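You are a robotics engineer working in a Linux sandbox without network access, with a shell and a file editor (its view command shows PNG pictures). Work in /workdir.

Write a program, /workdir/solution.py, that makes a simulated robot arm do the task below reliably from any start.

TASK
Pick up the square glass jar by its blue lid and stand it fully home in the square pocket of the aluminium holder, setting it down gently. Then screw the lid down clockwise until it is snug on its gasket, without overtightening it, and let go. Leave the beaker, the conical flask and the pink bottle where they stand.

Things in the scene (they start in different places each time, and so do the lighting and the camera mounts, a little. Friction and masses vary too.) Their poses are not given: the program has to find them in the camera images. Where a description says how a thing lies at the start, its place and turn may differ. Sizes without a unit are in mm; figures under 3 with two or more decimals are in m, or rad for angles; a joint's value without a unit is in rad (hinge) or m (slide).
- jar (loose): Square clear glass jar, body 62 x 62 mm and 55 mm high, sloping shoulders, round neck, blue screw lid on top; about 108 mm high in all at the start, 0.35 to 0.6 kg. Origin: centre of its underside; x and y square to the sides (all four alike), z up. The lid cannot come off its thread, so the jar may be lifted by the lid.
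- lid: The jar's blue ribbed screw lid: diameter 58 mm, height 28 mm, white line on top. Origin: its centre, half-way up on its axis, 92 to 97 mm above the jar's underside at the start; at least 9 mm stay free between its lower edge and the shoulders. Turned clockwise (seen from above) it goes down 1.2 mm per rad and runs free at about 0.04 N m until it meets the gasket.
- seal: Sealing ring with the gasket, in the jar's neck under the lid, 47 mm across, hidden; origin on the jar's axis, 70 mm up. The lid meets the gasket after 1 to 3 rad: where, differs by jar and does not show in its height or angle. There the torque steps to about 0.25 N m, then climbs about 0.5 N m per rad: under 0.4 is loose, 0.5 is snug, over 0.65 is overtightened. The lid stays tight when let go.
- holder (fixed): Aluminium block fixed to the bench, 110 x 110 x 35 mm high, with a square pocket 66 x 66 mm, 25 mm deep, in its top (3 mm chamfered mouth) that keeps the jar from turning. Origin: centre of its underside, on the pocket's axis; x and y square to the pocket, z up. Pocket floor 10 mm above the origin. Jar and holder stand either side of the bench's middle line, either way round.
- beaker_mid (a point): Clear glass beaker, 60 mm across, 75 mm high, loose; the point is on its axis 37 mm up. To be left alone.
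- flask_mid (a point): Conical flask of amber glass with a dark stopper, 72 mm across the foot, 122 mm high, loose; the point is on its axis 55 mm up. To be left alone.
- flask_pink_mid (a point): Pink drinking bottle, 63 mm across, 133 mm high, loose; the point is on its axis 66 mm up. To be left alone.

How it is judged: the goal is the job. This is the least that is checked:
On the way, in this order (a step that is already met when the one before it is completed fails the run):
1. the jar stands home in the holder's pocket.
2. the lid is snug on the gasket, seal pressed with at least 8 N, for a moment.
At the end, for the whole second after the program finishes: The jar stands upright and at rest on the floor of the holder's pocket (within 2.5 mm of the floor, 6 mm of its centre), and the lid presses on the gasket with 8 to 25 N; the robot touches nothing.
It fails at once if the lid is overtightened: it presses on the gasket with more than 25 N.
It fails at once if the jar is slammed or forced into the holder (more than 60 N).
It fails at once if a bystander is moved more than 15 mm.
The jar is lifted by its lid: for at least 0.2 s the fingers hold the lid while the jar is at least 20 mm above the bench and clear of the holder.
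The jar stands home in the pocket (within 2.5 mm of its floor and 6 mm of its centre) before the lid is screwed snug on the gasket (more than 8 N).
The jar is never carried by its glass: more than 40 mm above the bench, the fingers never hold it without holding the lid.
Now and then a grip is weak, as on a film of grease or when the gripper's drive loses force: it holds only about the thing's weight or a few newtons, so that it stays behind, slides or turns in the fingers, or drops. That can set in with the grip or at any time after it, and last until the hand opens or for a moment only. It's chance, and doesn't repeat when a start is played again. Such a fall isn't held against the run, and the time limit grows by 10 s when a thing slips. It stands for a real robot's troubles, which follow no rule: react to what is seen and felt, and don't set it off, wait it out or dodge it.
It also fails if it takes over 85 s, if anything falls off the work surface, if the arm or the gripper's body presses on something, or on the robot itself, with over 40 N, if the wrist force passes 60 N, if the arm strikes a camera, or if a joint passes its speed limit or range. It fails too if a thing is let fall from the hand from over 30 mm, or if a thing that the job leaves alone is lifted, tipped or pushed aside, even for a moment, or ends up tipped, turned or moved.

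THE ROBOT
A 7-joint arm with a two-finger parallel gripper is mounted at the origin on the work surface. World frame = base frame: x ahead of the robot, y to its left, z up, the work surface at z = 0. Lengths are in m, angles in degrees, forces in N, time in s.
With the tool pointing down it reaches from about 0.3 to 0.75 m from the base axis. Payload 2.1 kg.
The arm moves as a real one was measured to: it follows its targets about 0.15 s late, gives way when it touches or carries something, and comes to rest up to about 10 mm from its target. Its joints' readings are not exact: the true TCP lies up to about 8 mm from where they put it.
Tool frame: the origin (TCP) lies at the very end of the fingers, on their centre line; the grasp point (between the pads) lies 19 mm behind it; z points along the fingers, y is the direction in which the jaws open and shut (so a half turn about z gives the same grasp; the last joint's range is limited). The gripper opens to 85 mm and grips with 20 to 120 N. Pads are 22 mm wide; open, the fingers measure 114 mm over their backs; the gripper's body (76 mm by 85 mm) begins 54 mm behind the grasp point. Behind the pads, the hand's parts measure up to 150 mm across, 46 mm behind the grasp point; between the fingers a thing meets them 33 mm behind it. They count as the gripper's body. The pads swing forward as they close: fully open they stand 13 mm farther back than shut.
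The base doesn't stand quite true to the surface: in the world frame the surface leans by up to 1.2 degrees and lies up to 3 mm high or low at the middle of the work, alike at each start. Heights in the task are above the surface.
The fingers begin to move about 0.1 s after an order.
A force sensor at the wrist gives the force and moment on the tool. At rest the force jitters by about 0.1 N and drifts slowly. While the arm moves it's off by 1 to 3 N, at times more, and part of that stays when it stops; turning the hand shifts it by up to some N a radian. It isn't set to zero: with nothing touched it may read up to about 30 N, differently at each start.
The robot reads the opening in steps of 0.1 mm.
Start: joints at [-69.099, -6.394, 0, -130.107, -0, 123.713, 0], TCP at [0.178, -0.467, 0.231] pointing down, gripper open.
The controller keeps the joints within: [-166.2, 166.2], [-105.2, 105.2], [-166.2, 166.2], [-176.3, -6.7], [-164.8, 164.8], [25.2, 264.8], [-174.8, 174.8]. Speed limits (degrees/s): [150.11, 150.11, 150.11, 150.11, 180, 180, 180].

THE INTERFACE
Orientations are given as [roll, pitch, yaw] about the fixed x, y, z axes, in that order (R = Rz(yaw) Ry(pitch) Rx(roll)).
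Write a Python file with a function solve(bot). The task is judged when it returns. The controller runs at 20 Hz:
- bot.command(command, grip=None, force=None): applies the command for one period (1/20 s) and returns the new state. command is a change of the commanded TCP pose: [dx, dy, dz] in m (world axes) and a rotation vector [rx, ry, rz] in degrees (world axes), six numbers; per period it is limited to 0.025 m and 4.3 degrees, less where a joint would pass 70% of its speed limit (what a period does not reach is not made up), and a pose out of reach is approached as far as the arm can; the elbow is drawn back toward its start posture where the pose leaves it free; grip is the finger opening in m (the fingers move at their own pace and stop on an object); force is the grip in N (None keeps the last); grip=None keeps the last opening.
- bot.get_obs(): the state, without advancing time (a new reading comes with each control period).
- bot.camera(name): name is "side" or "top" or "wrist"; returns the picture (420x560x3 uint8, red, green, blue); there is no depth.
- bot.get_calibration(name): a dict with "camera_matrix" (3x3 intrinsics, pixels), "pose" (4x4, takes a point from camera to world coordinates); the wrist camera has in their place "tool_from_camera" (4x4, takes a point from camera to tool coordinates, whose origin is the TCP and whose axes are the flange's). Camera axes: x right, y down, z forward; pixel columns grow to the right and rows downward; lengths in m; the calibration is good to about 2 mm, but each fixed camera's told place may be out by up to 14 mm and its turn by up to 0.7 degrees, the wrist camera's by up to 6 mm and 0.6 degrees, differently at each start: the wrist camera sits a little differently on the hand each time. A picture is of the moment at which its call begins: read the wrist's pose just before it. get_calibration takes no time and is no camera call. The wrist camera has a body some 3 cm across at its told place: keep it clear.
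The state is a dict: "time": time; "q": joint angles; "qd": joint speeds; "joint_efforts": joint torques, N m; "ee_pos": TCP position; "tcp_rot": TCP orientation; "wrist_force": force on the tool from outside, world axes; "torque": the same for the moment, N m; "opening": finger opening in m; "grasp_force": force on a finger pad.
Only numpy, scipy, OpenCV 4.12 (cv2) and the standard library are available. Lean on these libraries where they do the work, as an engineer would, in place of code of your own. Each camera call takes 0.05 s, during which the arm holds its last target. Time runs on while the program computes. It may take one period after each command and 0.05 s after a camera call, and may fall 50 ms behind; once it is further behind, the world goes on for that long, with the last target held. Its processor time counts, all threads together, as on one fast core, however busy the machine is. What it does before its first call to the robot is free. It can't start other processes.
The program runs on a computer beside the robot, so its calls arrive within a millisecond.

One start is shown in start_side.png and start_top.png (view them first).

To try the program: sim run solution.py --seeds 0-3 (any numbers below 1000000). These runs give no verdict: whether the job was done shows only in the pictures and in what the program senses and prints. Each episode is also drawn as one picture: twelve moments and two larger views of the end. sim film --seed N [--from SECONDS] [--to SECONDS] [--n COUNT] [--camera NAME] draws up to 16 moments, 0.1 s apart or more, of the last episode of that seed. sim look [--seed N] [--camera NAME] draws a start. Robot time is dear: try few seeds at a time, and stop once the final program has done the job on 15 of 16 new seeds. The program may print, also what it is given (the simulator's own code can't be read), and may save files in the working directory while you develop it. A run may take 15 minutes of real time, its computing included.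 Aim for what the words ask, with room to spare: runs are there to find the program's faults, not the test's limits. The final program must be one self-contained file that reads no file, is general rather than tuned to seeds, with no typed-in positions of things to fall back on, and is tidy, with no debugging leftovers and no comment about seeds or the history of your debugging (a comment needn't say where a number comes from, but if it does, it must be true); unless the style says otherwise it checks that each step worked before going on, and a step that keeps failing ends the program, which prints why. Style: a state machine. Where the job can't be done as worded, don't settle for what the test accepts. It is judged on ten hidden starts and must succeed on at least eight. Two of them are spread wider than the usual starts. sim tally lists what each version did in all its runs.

View /workdir/start_side.png

View /workdir/start_top.png

```bash
cd /workdir; ls -la; sim --help; sim run --help; sim look --help; sim film --help; nproc; python3 -c "import cv2, scipy; print(cv2.__version__, scipy.__version__)"
```

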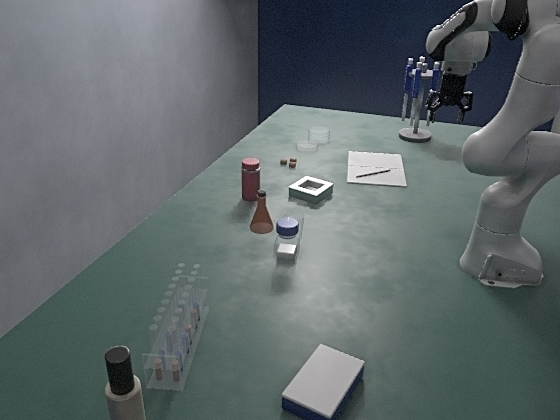

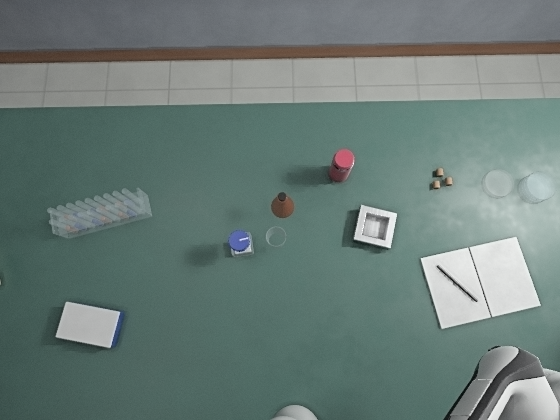

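```text
total 584
drwxr-xr-x  3 agent agent   4096 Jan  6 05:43 .
drwxr-xr-x 23 root  root    4096 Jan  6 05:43 ..
drwxr-xr-x  2 agent agent   4096 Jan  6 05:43 pics
-rw-r--r--  1 agent agent 312096 Jan  1  1970 start_side.png
-rw-r--r--  1 agent agent 268397 Jan  1  1970 start_top.png
usage: sim [-h] {run,look,film,tally} ...

positional arguments:
  {run,look,film,tally}

options:
  -h, --help            show this help message and exit
usage: sim run [-h] [--seeds SEEDS] [--film] program

positional arguments:
  program

options:
  -h, --help     show this help message and exit
  --seeds SEEDS
  --film
usage: sim look [-h] [--seed SEED] [--camera CAMERA]

options:
  -h, --help       show this help message and exit
  --seed SEED
  --camera CAMERA
usage: sim film [-h] [--seed SEED] [--from START] [--to STOP] [--n N]
                [--camera CAMERA]

options:
  -h, --help       show this help message and exit
  --seed SEED
  --from START
  --to STOP
  --n N
  --camera CAMERA
4
4.12.0 1.16.1
```

```bash
cd /workdir; for s in 0 1 2 3 4 5 6 7; do sim look --seed $s --camera top; done; sim look --seed 0 --camera wrist; sim look --seed 0; ls -la pics; sim tally
```

```text
picture: /workdir/pics/look_1.png
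picture: /workdir/pics/look_2.png
picture: /workdir/pics/look_3.png
picture: /workdir/pics/look_4.png
picture: /workdir/pics/look_5.png
picture: /workdir/pics/look_6.png
picture: /workdir/pics/look_7.png
picture: /workdir/pics/look_8.png
picture: /workdir/pics/look_9.png
picture: /workdir/pics/look_10.png
total 2768
drwxr-xr-x 2 agent agent   4096 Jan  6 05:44 .
drwxr-xr-x 3 agent agent   4096 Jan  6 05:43 ..
-rw-r--r-- 1 agent agent 267524 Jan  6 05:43 look_1.png
-rw-r--r-- 1 agent agent 316090 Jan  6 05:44 look_10.png
-rw-r--r-- 1 agent agent 270725 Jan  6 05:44 look_2.png
-rw-r--r-- 1 agent agent 274066 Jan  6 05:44 look_3.png
-rw-r--r-- 1 agent agent 272188 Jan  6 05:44 look_4.png
-rw-r--r-- 1 agent agent 275219 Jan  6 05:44 look_5.png
-rw-r--r-- 1 agent agent 279360 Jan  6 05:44 look_6.png
-rw-r--r-- 1 agent agent 272725 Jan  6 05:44 look_7.png
-rw-r--r-- 1 agent agent 274374 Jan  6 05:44 look_8.png
-rw-r--r-- 1 agent agent 299734 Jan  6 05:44 look_9.png
no runs yet
```

```bash
cd /workdir; python3 -c "
import cv2,numpy as np
im=[cv2.imread(f'pics/look_{i}.png') for i in range(1,10)]
print([i.shape for i in im])
cv2.imwrite('m.png',np.vstack([np.hstack(im[i*3:i*3+3]) for i in range(3)]))"
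```

View /workdir/m.png

```text
[(420, 560, 3), (420, 560, 3), (420, 560, 3), (420, 560, 3), (420, 560, 3), (420, 560, 3), (420, 560, 3), (420, 560, 3), (420, 560, 3)]
```

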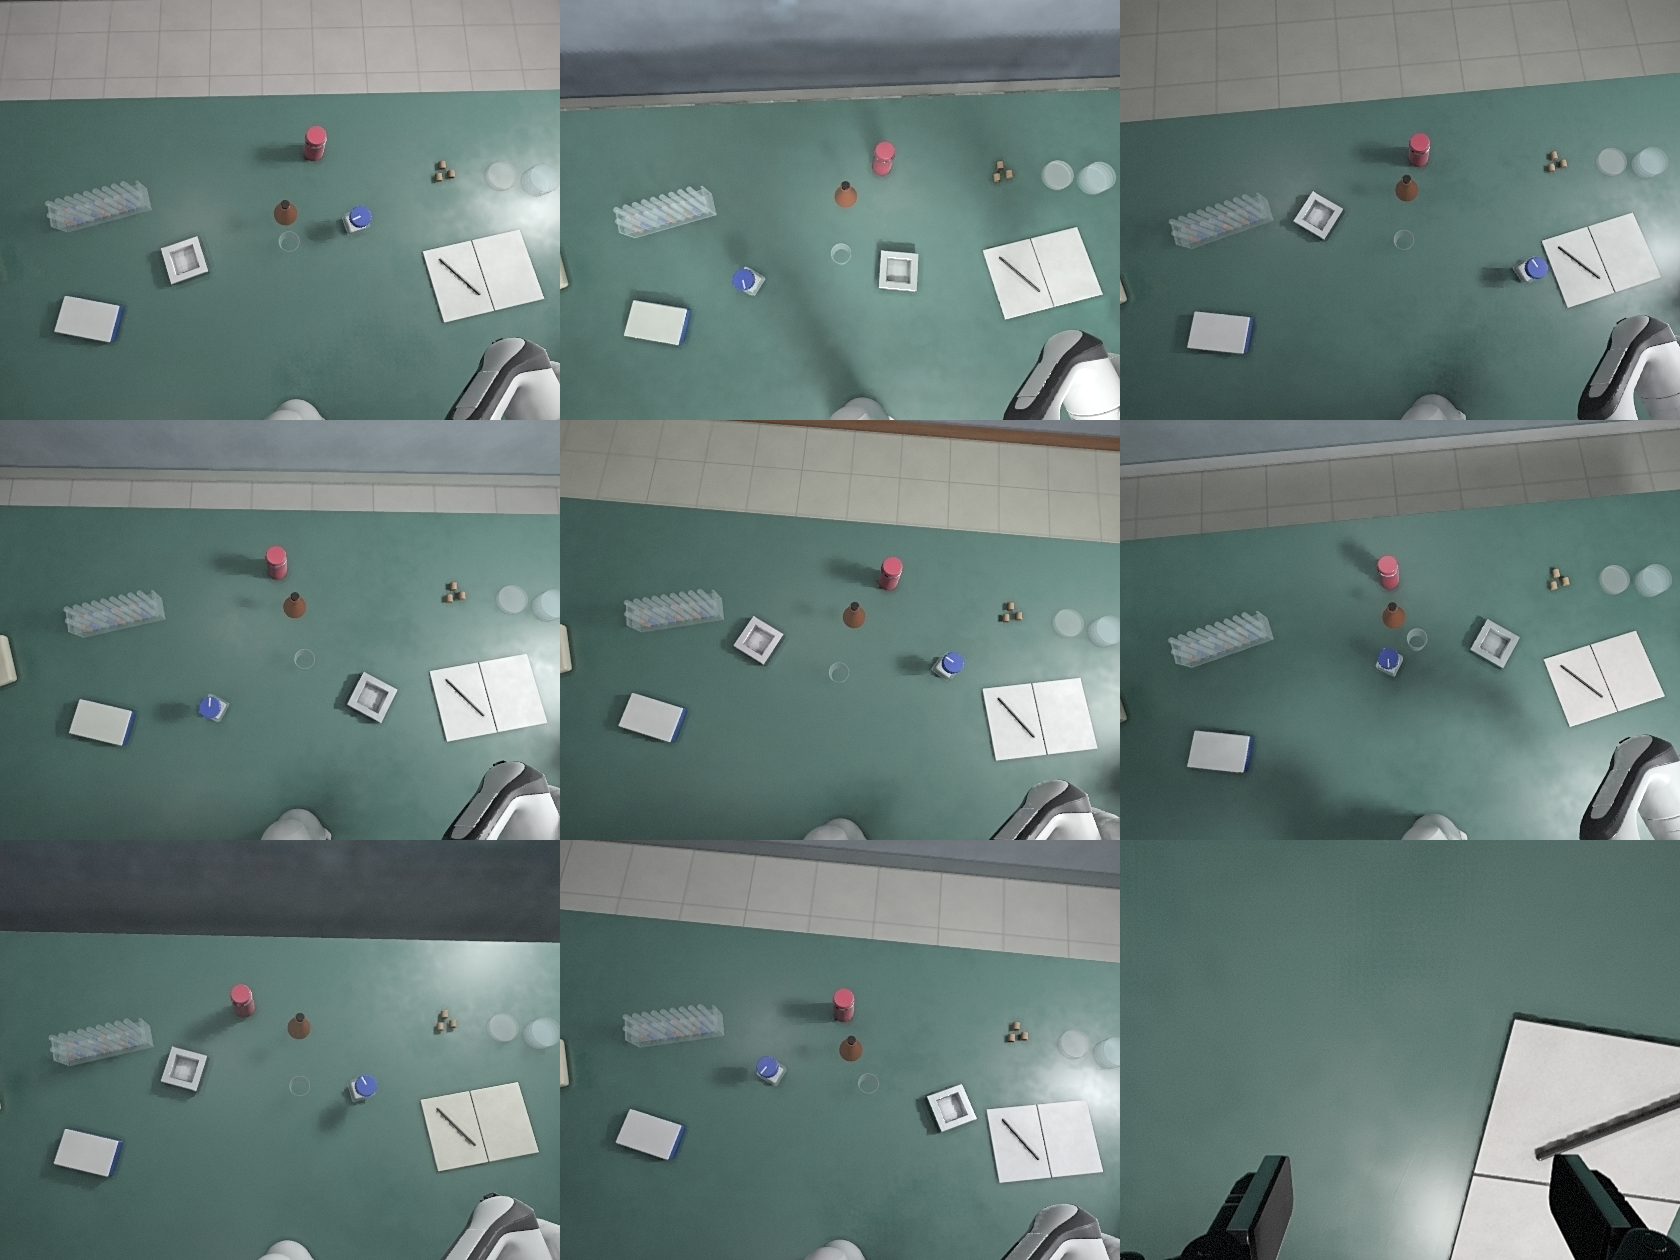

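```bash
cd /workdir; mkdir -p d; cat > e0.py <<'E'
import numpy as np, cv2, pickle, time
def solve(bot):
    np.set_printoptions(precision=4,suppress=True)
    o=bot.get_obs(); print(o)
    D={}
    for n in ("top","side","wrist"):
        c=bot.get_calibration(n); print(n,c); D[n]=(c,bot.camera(n))
    pickle.dump(D,open('/workdir/d/e0_%d.pkl'%int(time.time()*10),'wb'))
E
sim run e0.py --seeds 0; ls d
```

```text
seed 0: ran (1.45 s)
  peaks (forces smoothed over 0.04 s; joint_speed as a share of its limit): {'wrist_N': 0.05, 'joint_speed': 0.0}
  printed:
    {'time': 0.0, 'q': array([ -69.1001,   -6.4345,    0.0027, -130.1573,   -0.    ,  123.7025,
              0.0026]), 'qd': array([-0.0981, -0.0689, -0.079 , -0.0371,  0.0515,  0.1466,  0.0293]), 'joint_efforts': array([  0.2987, -26.3052,   0.2533,  23.062 ,   0.6716,   2.4562,
            -0.0141]), 'ee_pos': array([ 0.1783, -0.4668,  0.2313]), 'tcp_rot': array([179.9997,   0.0203, -69.1001]), 'wrist_force': array([  3.7639,   7.3184, -12.2638]), 'torque': array([ 0.2287, -0.0093,  0.0626]), 'grasp_force': 0.0, 'opening': 0.085386}
    top {'camera_matrix': array([[401.1857,   0.    , 285.4403],
           [  0.    , 401.1857, 214.5818],
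           [  0.    ,   0.    ,   1.    ]]), 'pose': array([[-0.0305, -0.9796,  0.1988,  0.3585],
           [-0.9994,  0.0325,  0.0069,  0.0072],
           [-0.0133, -0.1985, -0.98  ,  1.2032],
           [ 0.    ,  0.    ,  0.    ,  1.    ]])}
    side {'camera_matrix': array([[524.4783,   0.    , 279.3204],
           [  0.    , 524.4783, 212.6666],
           [  0.    ,   0.    ,   1.    ]]), 'pose': array([[-0.9429, -0.1783,  0.2812,  0.1532],
           [-0.3312,  0.4159, -0.8469,  1.3117],
           [ 0.034 , -0.8917, -0.4513,  0.7535],
           [ 0.    ,  0.    ,  0.    ,  1.    ]])}
    wrist {'camera_matrix': array([[449.5637,   0.    , 280.5365],
           [  0.    , 449.5637, 214.755 ],
           [  0.    ,   0.    ,   1.    ]]), 'tool_from_camera': array([[-0.0002,  0.9468,  0.3218, -0.0825],
           [-1.    , -0.0002, -0.    ,  0.0039],
           [ 0.    , -0.3218,  0.9468, -0.1417],
           [ 0.    ,  0.    ,  0.    ,  1.    ]])}
1 run
e0_17992142753.pkl
```

```bash
cd /workdir; cat > lib0.py <<'E'
import numpy as np, cv2, pickle, time
from scipy.spatial.transform import Rotation as Rot
def backp(c,uv,z):
    K,T=c['camera_matrix'],c['pose']; K=np.array(K);T=np.array(T)
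    d=T[:3,:3]@np.linalg.solve(K,[uv[0],uv[1],1]); return T[:3,3]+d*(z-T[2,3])/d[2]
def coarse(img,c):
    f=img.astype(float)
    m=((f[...,2]-np.maximum(f[...,0],f[...,1]))>30).astype(np.uint8)
    m=cv2.morphologyEx(m,cv2.MORPH_CLOSE,np.ones((3,3)))
    n,l,s,ce=cv2.connectedComponentsWithStats(m)
    best=max((i for i in range(1,n) if abs(backp(c,ce[i],.1)[1])<.4),key=lambda i:s[i,4])
    jar=backp(c,ce[best],.105)
    m=((f[...,0]>0.9*f[...,1])&(f[...,0]<1.15*f[...,1])&(f[...,1]>90)).astype(np.uint8)
    m=cv2.morphologyEx(m,cv2.MORPH_CLOSE,np.ones((3,3)))
    cs,_=cv2.findContours(m,cv2.RETR_EXTERNAL,cv2.CHAIN_APPROX_NONE)
    bb=None
    for k in cs:
        if len(k)<60: continue
        P=np.array([backp(c,p[0],.035)[:2] for p in k],np.float32)*1000
        r=cv2.minAreaRect(P); e=abs(r[1][0]-110)+abs(r[1][1]-110)
        if abs(r[0][1])<400 and (bb is None or e<bb[0]): bb=(e,r)
    return jar,np.array(bb[1][0])/1000,bb[1][2]
class A:
    def __init__(s,bot):
        s.bot=bot; s.o=bot.get_obs(); s.p=np.array(s.o['ee_pos']); s.R=Rot.from_euler('xyz',s.o['tcp_rot'],degrees=True)
        s.yaw=s.o['tcp_rot'][2]; s.log=[]; s.pics=[]; s.tag=''
    def step(s,p=None,yaw=None,**k):
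        p=s.p if p is None else np.array(p); yaw=s.yaw if yaw is None else yaw
        R=Rot.from_euler('xyz',[180,0,yaw],degrees=True)
        s.o=s.bot.command(list(p-s.p)+list((R*s.R.inv()).as_rotvec(degrees=True)),**k)
        s.p,s.R,s.yaw=p,R,yaw; s.log.append((s.tag,p.copy(),yaw,s.o))
    def move(s,p,yaw=None,v=.25,w=60,**k):
        p=np.array(p,float);yaw=s.yaw if yaw is None else yaw
        p0,y0=s.p.copy(),s.yaw
        n=int(20*max(.3,1.57*np.linalg.norm(p-p0)/v,1.57*abs(yaw-y0)/w))+1
        for i in range(1,n+1):
            a=.5-.5*np.cos(np.pi*i/n); s.step(p0+a*(p-p0),y0+a*(yaw-y0),**k)
    def wait(s,n,**k):
        for i in range(n): s.step(**k)
    def pic(s,name,tag):
        o=s.bot.get_obs(); im=s.bot.camera(name); s.pics.append((tag,name,o,im)); return im
E
cat lib0.py > e1.py; cat >> e1.py <<'E'
def solve(bot):
    np.set_printoptions(precision=4,suppress=True)
    C={n:bot.get_calibration(n) for n in ('top','side','wrist')}
    a=A(bot); top=a.pic('top','start'); a.pic('side','start'); a.pic('wrist','start')
    jar,h,hy=coarse(top,C['top']); print(jar,h,hy)
    for nm,xy,zs in (('holder',h,(.2,.16)),('jar',jar[:2],(.2,.14))):
        az=np.degrees(np.arctan2(xy[1],xy[0]))
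        a.tag='go'; a.move([*xy,.22],az,v=.4); 
        for z in zs:
            a.move([*xy,z]); a.wait(10); a.pic('wrist',nm)
        a.tag='spin';a.move([*xy,.16],az+90,w=80); a.wait(10); a.pic('wrist',nm)
        d=np.array([np.cos(np.radians(az+90)),np.sin(np.radians(az+90))])
        a.move([*(xy-.05*d),.17]); a.wait(10); a.pic('wrist',nm)
    a.wait(12,grip=.058);a.pic('wrist','g58');a.wait(16,grip=.0);a.pic('wrist','g0')
    pickle.dump((C,a.log,a.pics),open('/workdir/d/e1_%d.pkl'%int(time.time()*10),'wb'))
E
sim run e1.py --seeds 0-2; ls d
```

```text
seed 0: ran (20.15 s)
  peaks (forces smoothed over 0.04 s; joint_speed as a share of its limit): {'wrist_N': 2.74, 'joint_speed': 0.43}
  printed:
    [ 0.5705 -0.1932  0.105 ] [0.4724 0.3148] 17.437362670898438
seed 1: ran (16.75 s)
  peaks (forces smoothed over 0.04 s; joint_speed as a share of its limit): {'wrist_N': 2.51, 'joint_speed': 0.43}
  printed:
    [0.3978 0.3301 0.105 ] [ 0.409  -0.1064] 82.09937286376953
seed 2: ran (20.6 s)
  peaks (forces smoothed over 0.04 s; joint_speed as a share of its limit): {'wrist_N': 2.64, 'joint_speed': 0.43}
  printed:
    [ 0.3999 -0.3288  0.105 ] [0.6294 0.2849] 53.86189270019531
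seed 0 drawn, picture: /workdir/pics/film_4_0.png
seed 1 drawn, picture: /workdir/pics/film_4_1.png
seed 2 drawn, picture: /workdir/pics/film_4_2.png
3 run
e0_17992142753.pkl
e1_17992143622.pkl
e1_17992143638.pkl
e1_17992143670.pkl
```

```bash
cd /workdir; python3 -c "
import cv2,numpy as np,pickle,glob
for k,f in enumerate(sorted(glob.glob('d/e1_*'))):
    C,log,pics=pickle.load(open(f,'rb'))
    print(C['wrist'])
    im=[p[3][...,::-1] for p in pics if p[1]=='wrist'][1:]
    im=im[:1]+im[2:]
    cv2.imwrite(f'm{k}.png',np.vstack([np.hstack(im[i*3:i*3+3]) for i in range(3)]))"
```

View /workdir/m0.png

View /workdir/m1.png

View /workdir/m2.png

```text
{'camera_matrix': array([[449.56371248,   0.        , 280.53649542],
       [  0.        , 449.56371248, 214.75497294],
       [  0.        ,   0.        ,   1.        ]]), 'tool_from_camera': array([[-2.35204726e-04,  9.46805046e-01,  3.21807628e-01,
        -8.25286337e-02],
       [-9.99999972e-01, -2.32303527e-04, -4.74151826e-05,
         3.93282171e-03],
       [ 2.98641131e-05, -3.21807630e-01,  9.46805074e-01,
        -1.41689826e-01],
       [ 0.00000000e+00,  0.00000000e+00,  0.00000000e+00,
         1.00000000e+00]])}
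{'camera_matrix': array([[449.56371248,   0.        , 280.53649542],
       [  0.        , 449.56371248, 214.75497294],
       [  0.        ,   0.        ,   1.        ]]), 'tool_from_camera': array([[-2.35204726e-04,  9.46805046e-01,  3.21807628e-01,
        -8.25283923e-02],
       [-9.99999972e-01, -2.32303527e-04, -4.74151826e-05,
         3.92713711e-03],
       [ 2.98641131e-05, -3.21807630e-01,  9.46805074e-01,
        -1.41694311e-01],
       [ 0.00000000e+00,  0.00000000e+00,  0.00000000e+00,
         1.00000000e+00]])}
{'camera_matrix': array([[449.56371248,   0.        , 280.53649542],
       [  0.        , 449.56371248, 214.75497294],
       [  0.        ,   0.        ,   1.        ]]), 'tool_from_camera': array([[-2.35204726e-04,  9.46805046e-01,  3.21807628e-01,
        -8.25307548e-02],
       [-9.99999972e-01, -2.32303527e-04, -4.74151826e-05,
         3.93620476e-03],
       [ 2.98641131e-05, -3.21807630e-01,  9.46805074e-01,
        -1.41686089e-01],
       [ 0.00000000e+00,  0.00000000e+00,  0.00000000e+00,
         1.00000000e+00]])}
```

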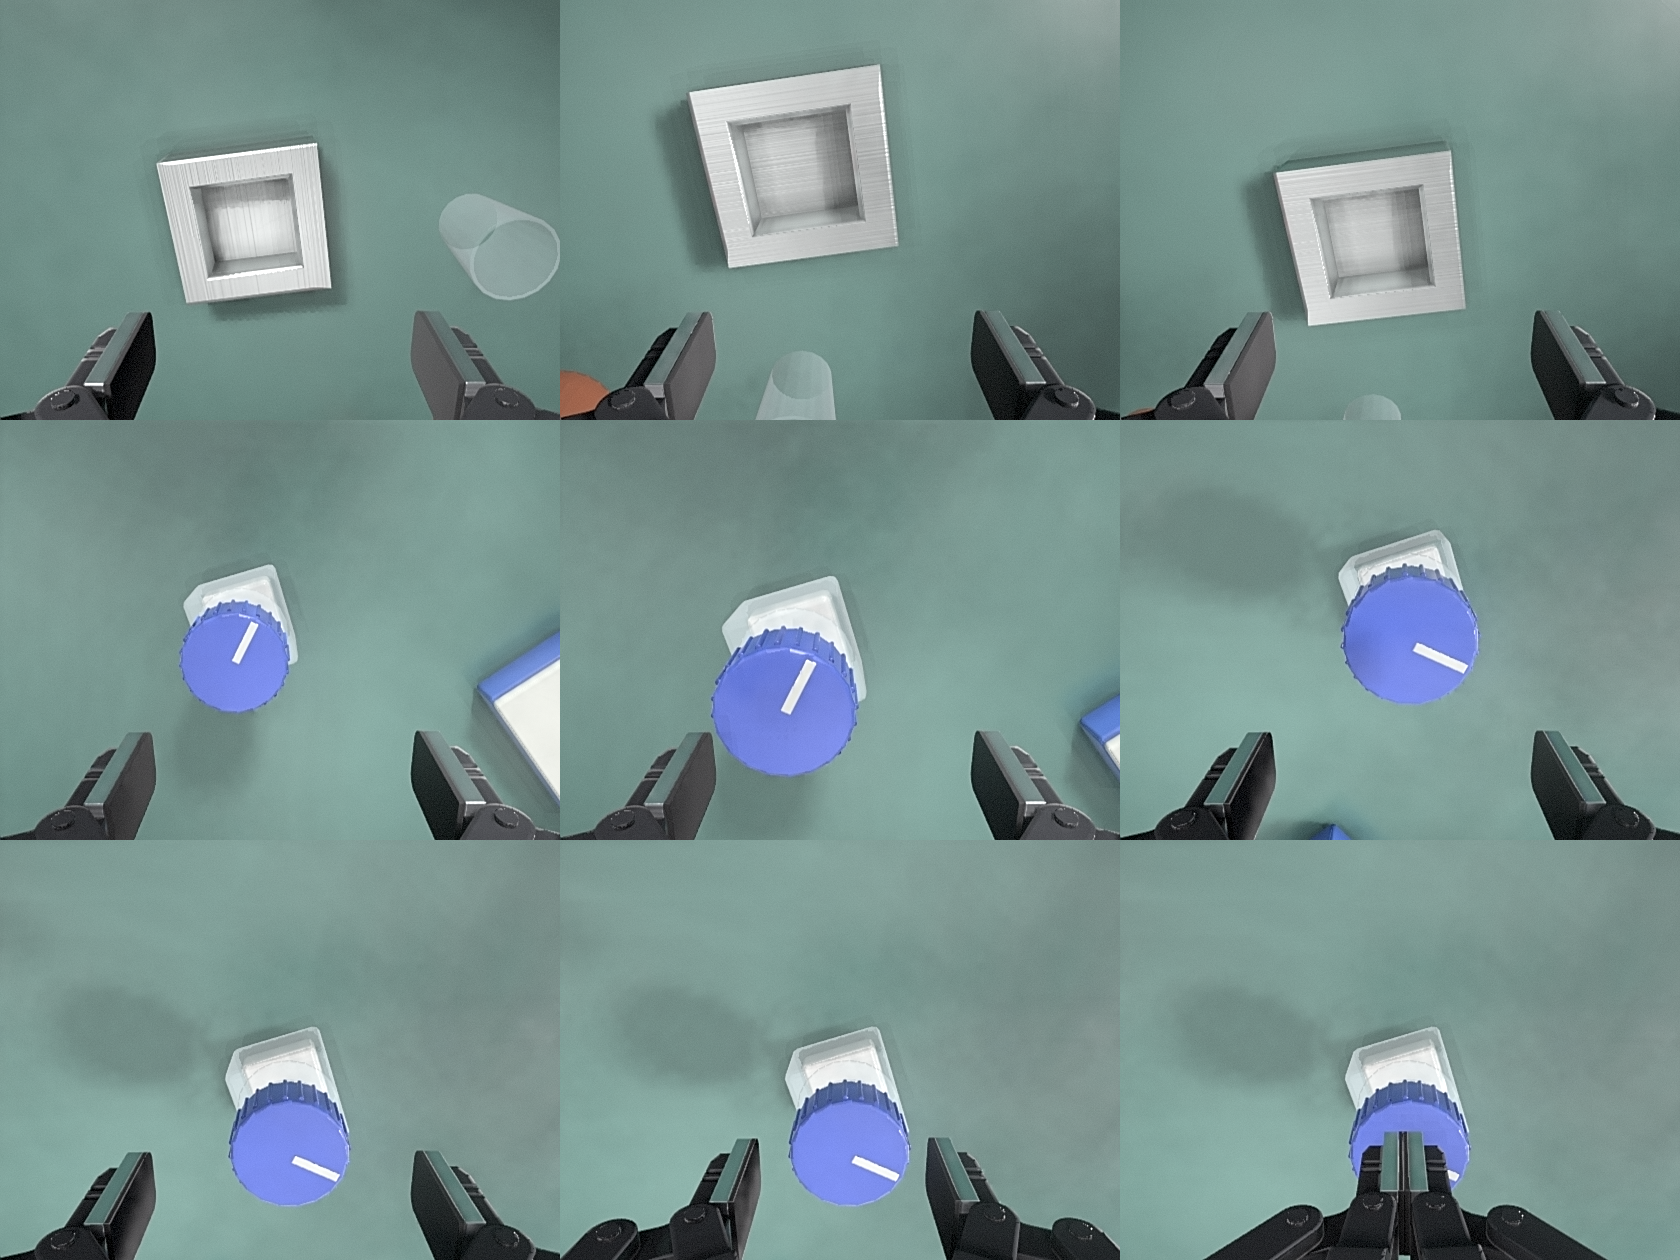

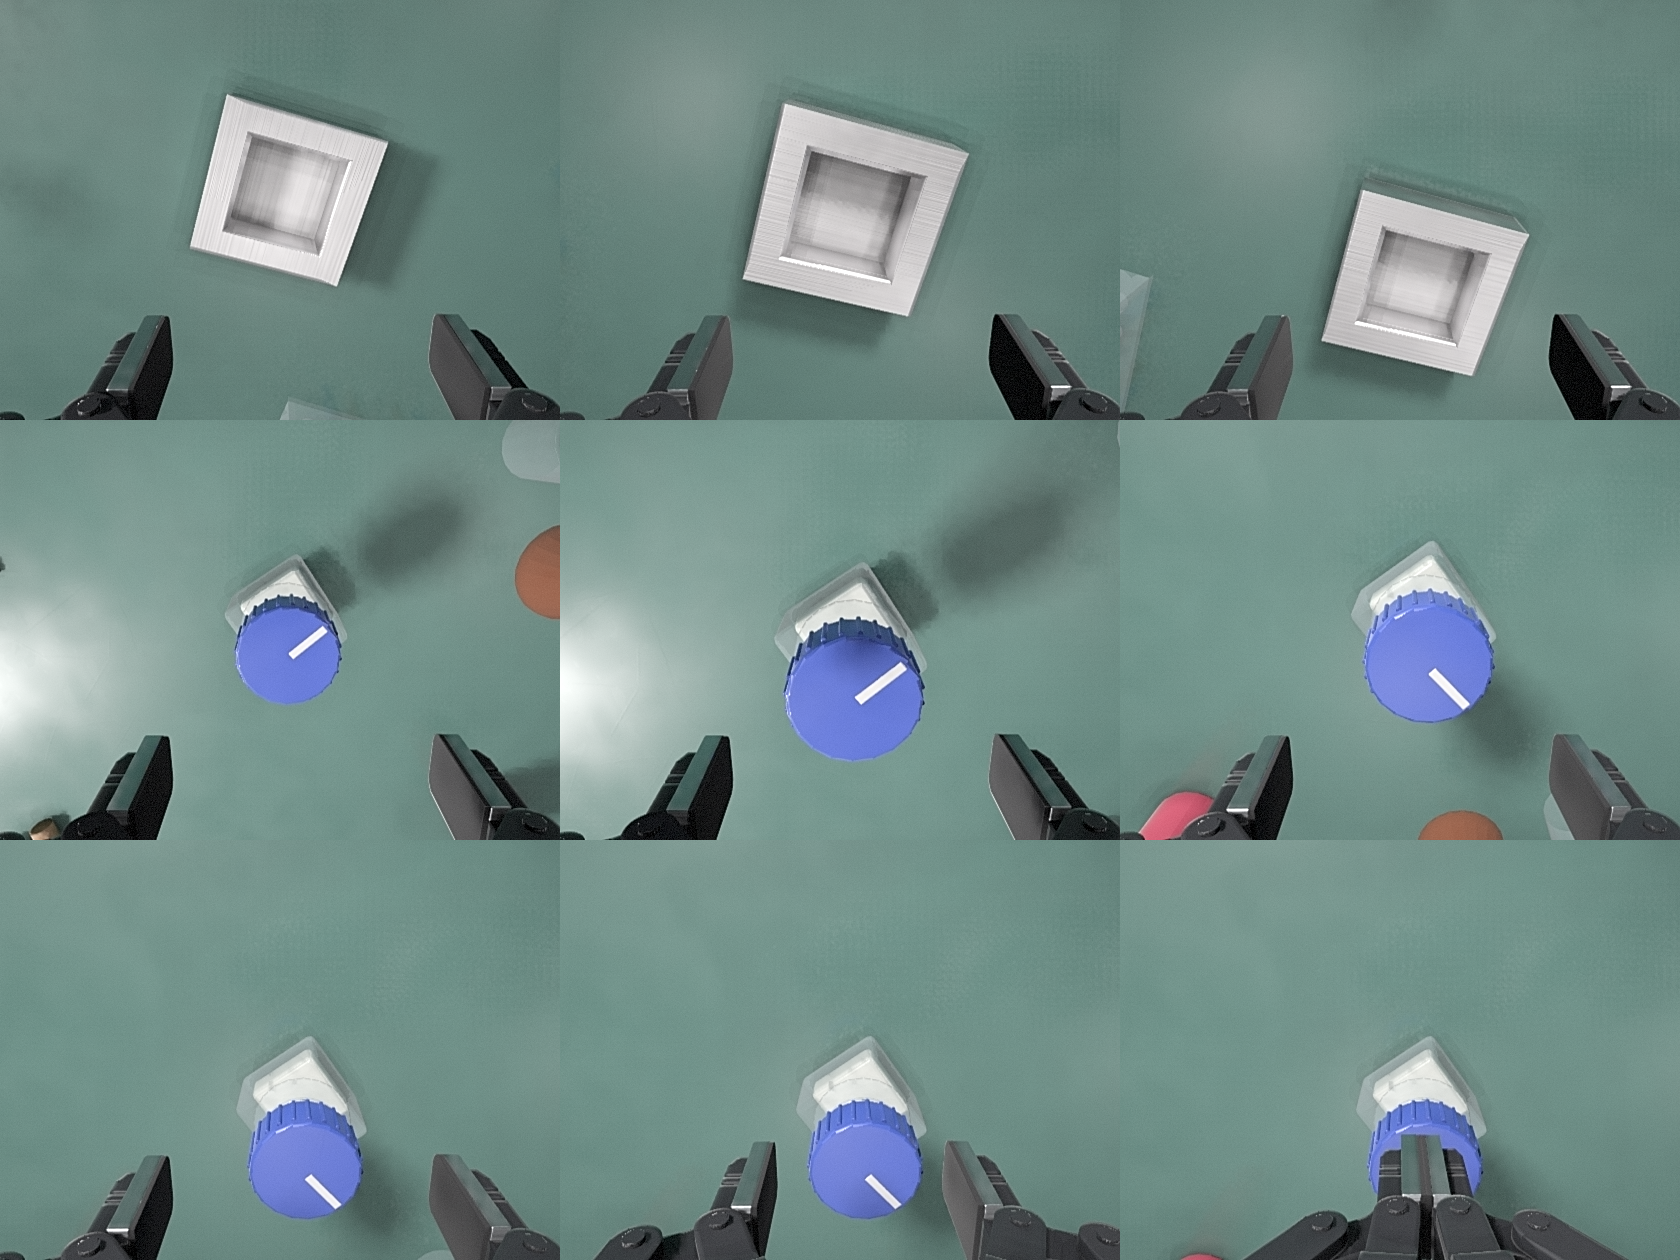

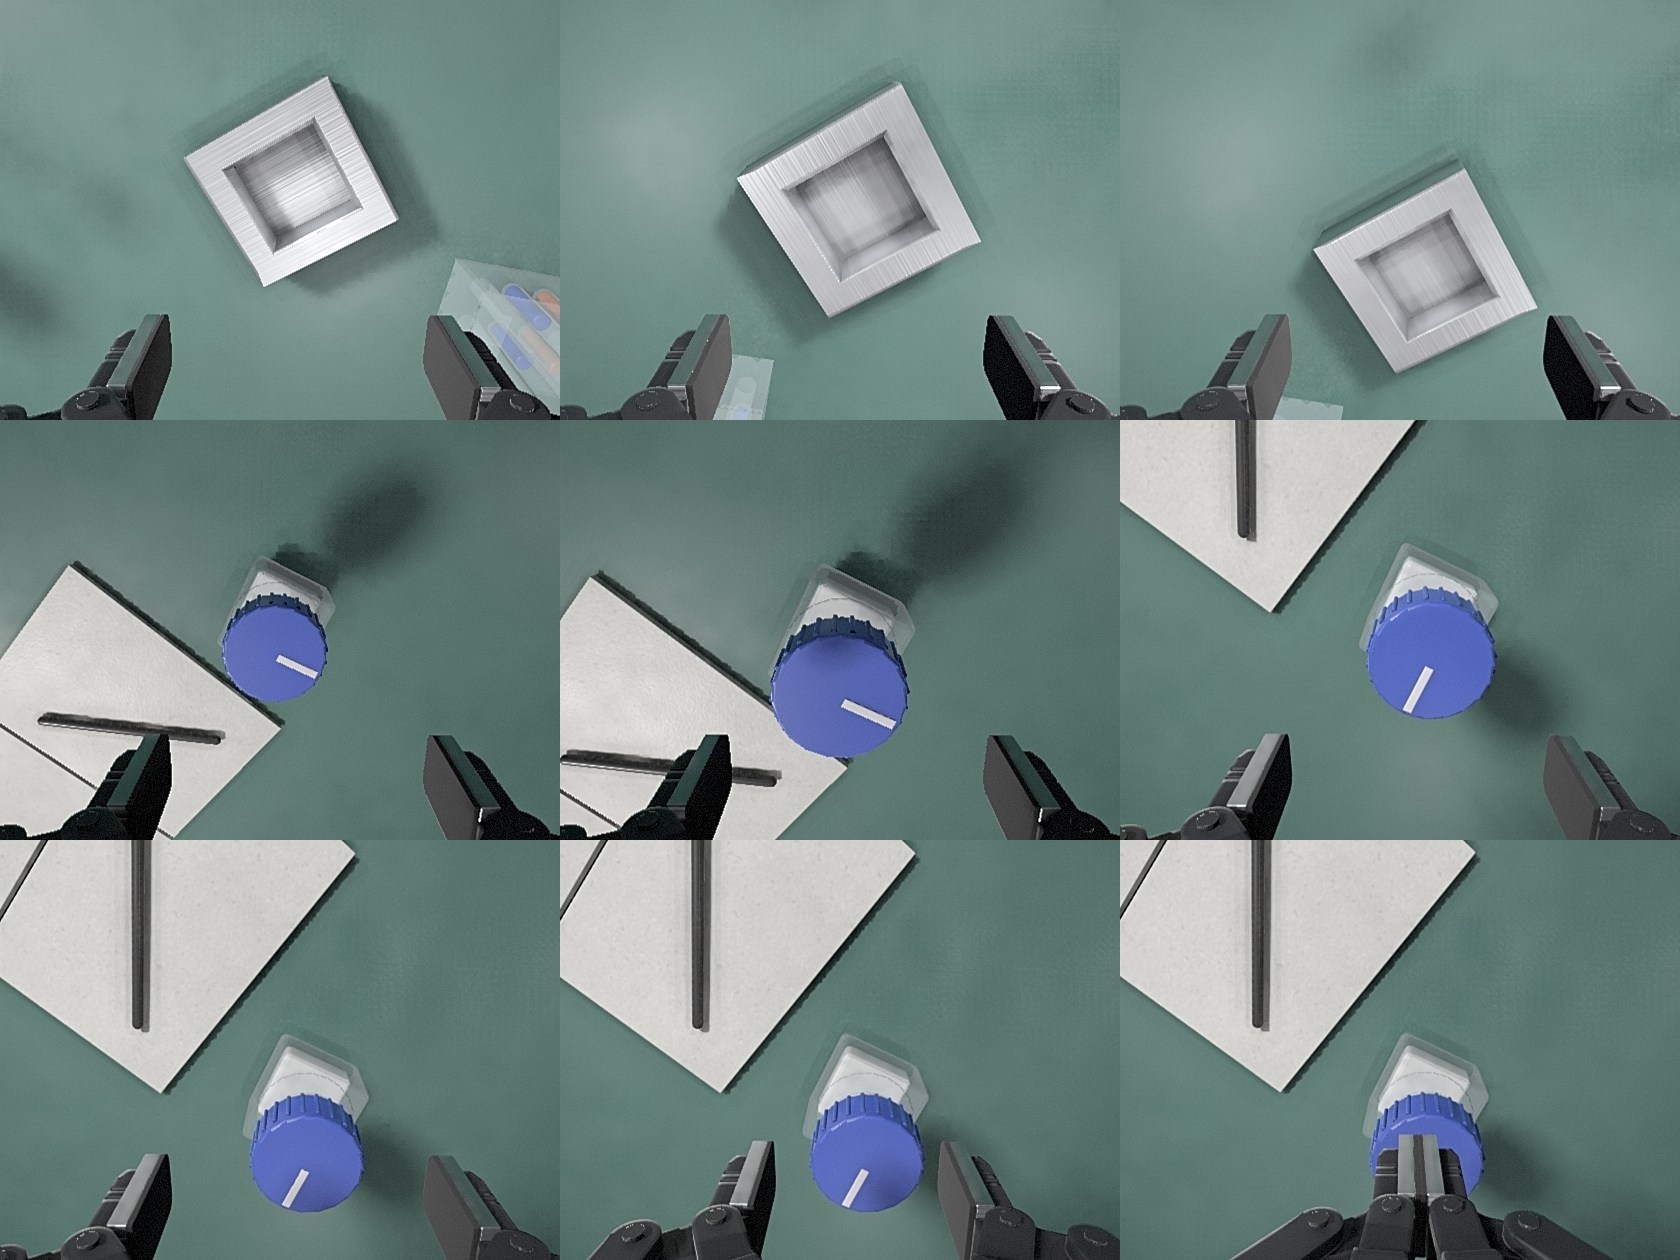

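```bash
cd /workdir; python3 -c "import matplotlib; print(matplotlib.__version__)"; cat > plot.py <<'E'
import cv2,numpy as np
def plot(panels,fn,W=1500,H=200):
    out=[]
    for title,t,Y in panels:
        Y=np.array(Y,float).reshape(len(t),-1); t=np.array(t,float)
        im=np.full((H,W,3),255,np.uint8); lo,hi=np.nanmin(Y),np.nanmax(Y); hi+=1e-9
        X=lambda v:60+(v-t.min())/(t.max()-t.min())*(W-70); Z=lambda v:H-15-(v-lo)/(hi-lo)*(H-30)
        for v in np.linspace(lo,hi,5):
            cv2.line(im,(60,int(Z(v))),(W,int(Z(v))),(225,)*3); cv2.putText(im,'%.3g'%v,(0,int(Z(v))+4),0,.4,(0,0,0))
        for v in np.arange(np.ceil(t.min()),t.max(),max(1,int((t.max()-t.min())/25))):
            cv2.line(im,(int(X(v)),0),(int(X(v)),H),(235,)*3); cv2.putText(im,'%g'%v,(int(X(v)),H-2),0,.35,(0,0,0))
        for k in range(Y.shape[1]):
            cv2.polylines(im,[np.c_[X(t),Z(Y[:,k])].astype(np.int32)],False,[(0,0,220),(0,160,0),(220,0,0),(0,0,0),(200,0,200),(0,180,220),(200,200,0)][k],1,cv2.LINE_AA)
        cv2.putText(im,title,(70,12),0,.5,(0,0,0)); out.append(im)
    cv2.imwrite(fn,np.vstack(out))
E
python3 -c "
import numpy as np,pickle,glob
from plot import plot
from scipy.spatial.transform import Rotation as Rot
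P=[]
for k,f in enumerate(sorted(glob.glob('d/e1_*'))[:2]):
    C,log,pics=pickle.load(open(f,'rb'))
    t=[l[3]['time'] for l in log]; g=lambda n:np.array([l[3][n] for l in log])
    e=(g('ee_pos')-np.array([l[1] for l in log]))*1000
    r=[(Rot.from_euler('xyz',l[3]['tcp_rot'],degrees=True)*Rot.from_euler('xyz',[180,0,l[2]],degrees=True).inv()).as_rotvec(degrees=True) for l in log]
    P+=[('err',t,np.clip(e,-12,12)),('rot',t,np.clip(r,-2,2)),('F',t,g('wrist_force')-g('wrist_force')[0]),('T',t,g('torque')-g('torque')[0])]
plot(P,'p.png')"
```

View /workdir/p.png

```text
Traceback (most recent call last):
  File "<string>", line 1, in <module>
    import matplotlib; print(matplotlib.__version__)
    ^^^^^^^^^^^^^^^^^
ModuleNotFoundError: No module named 'matplotlib'
```

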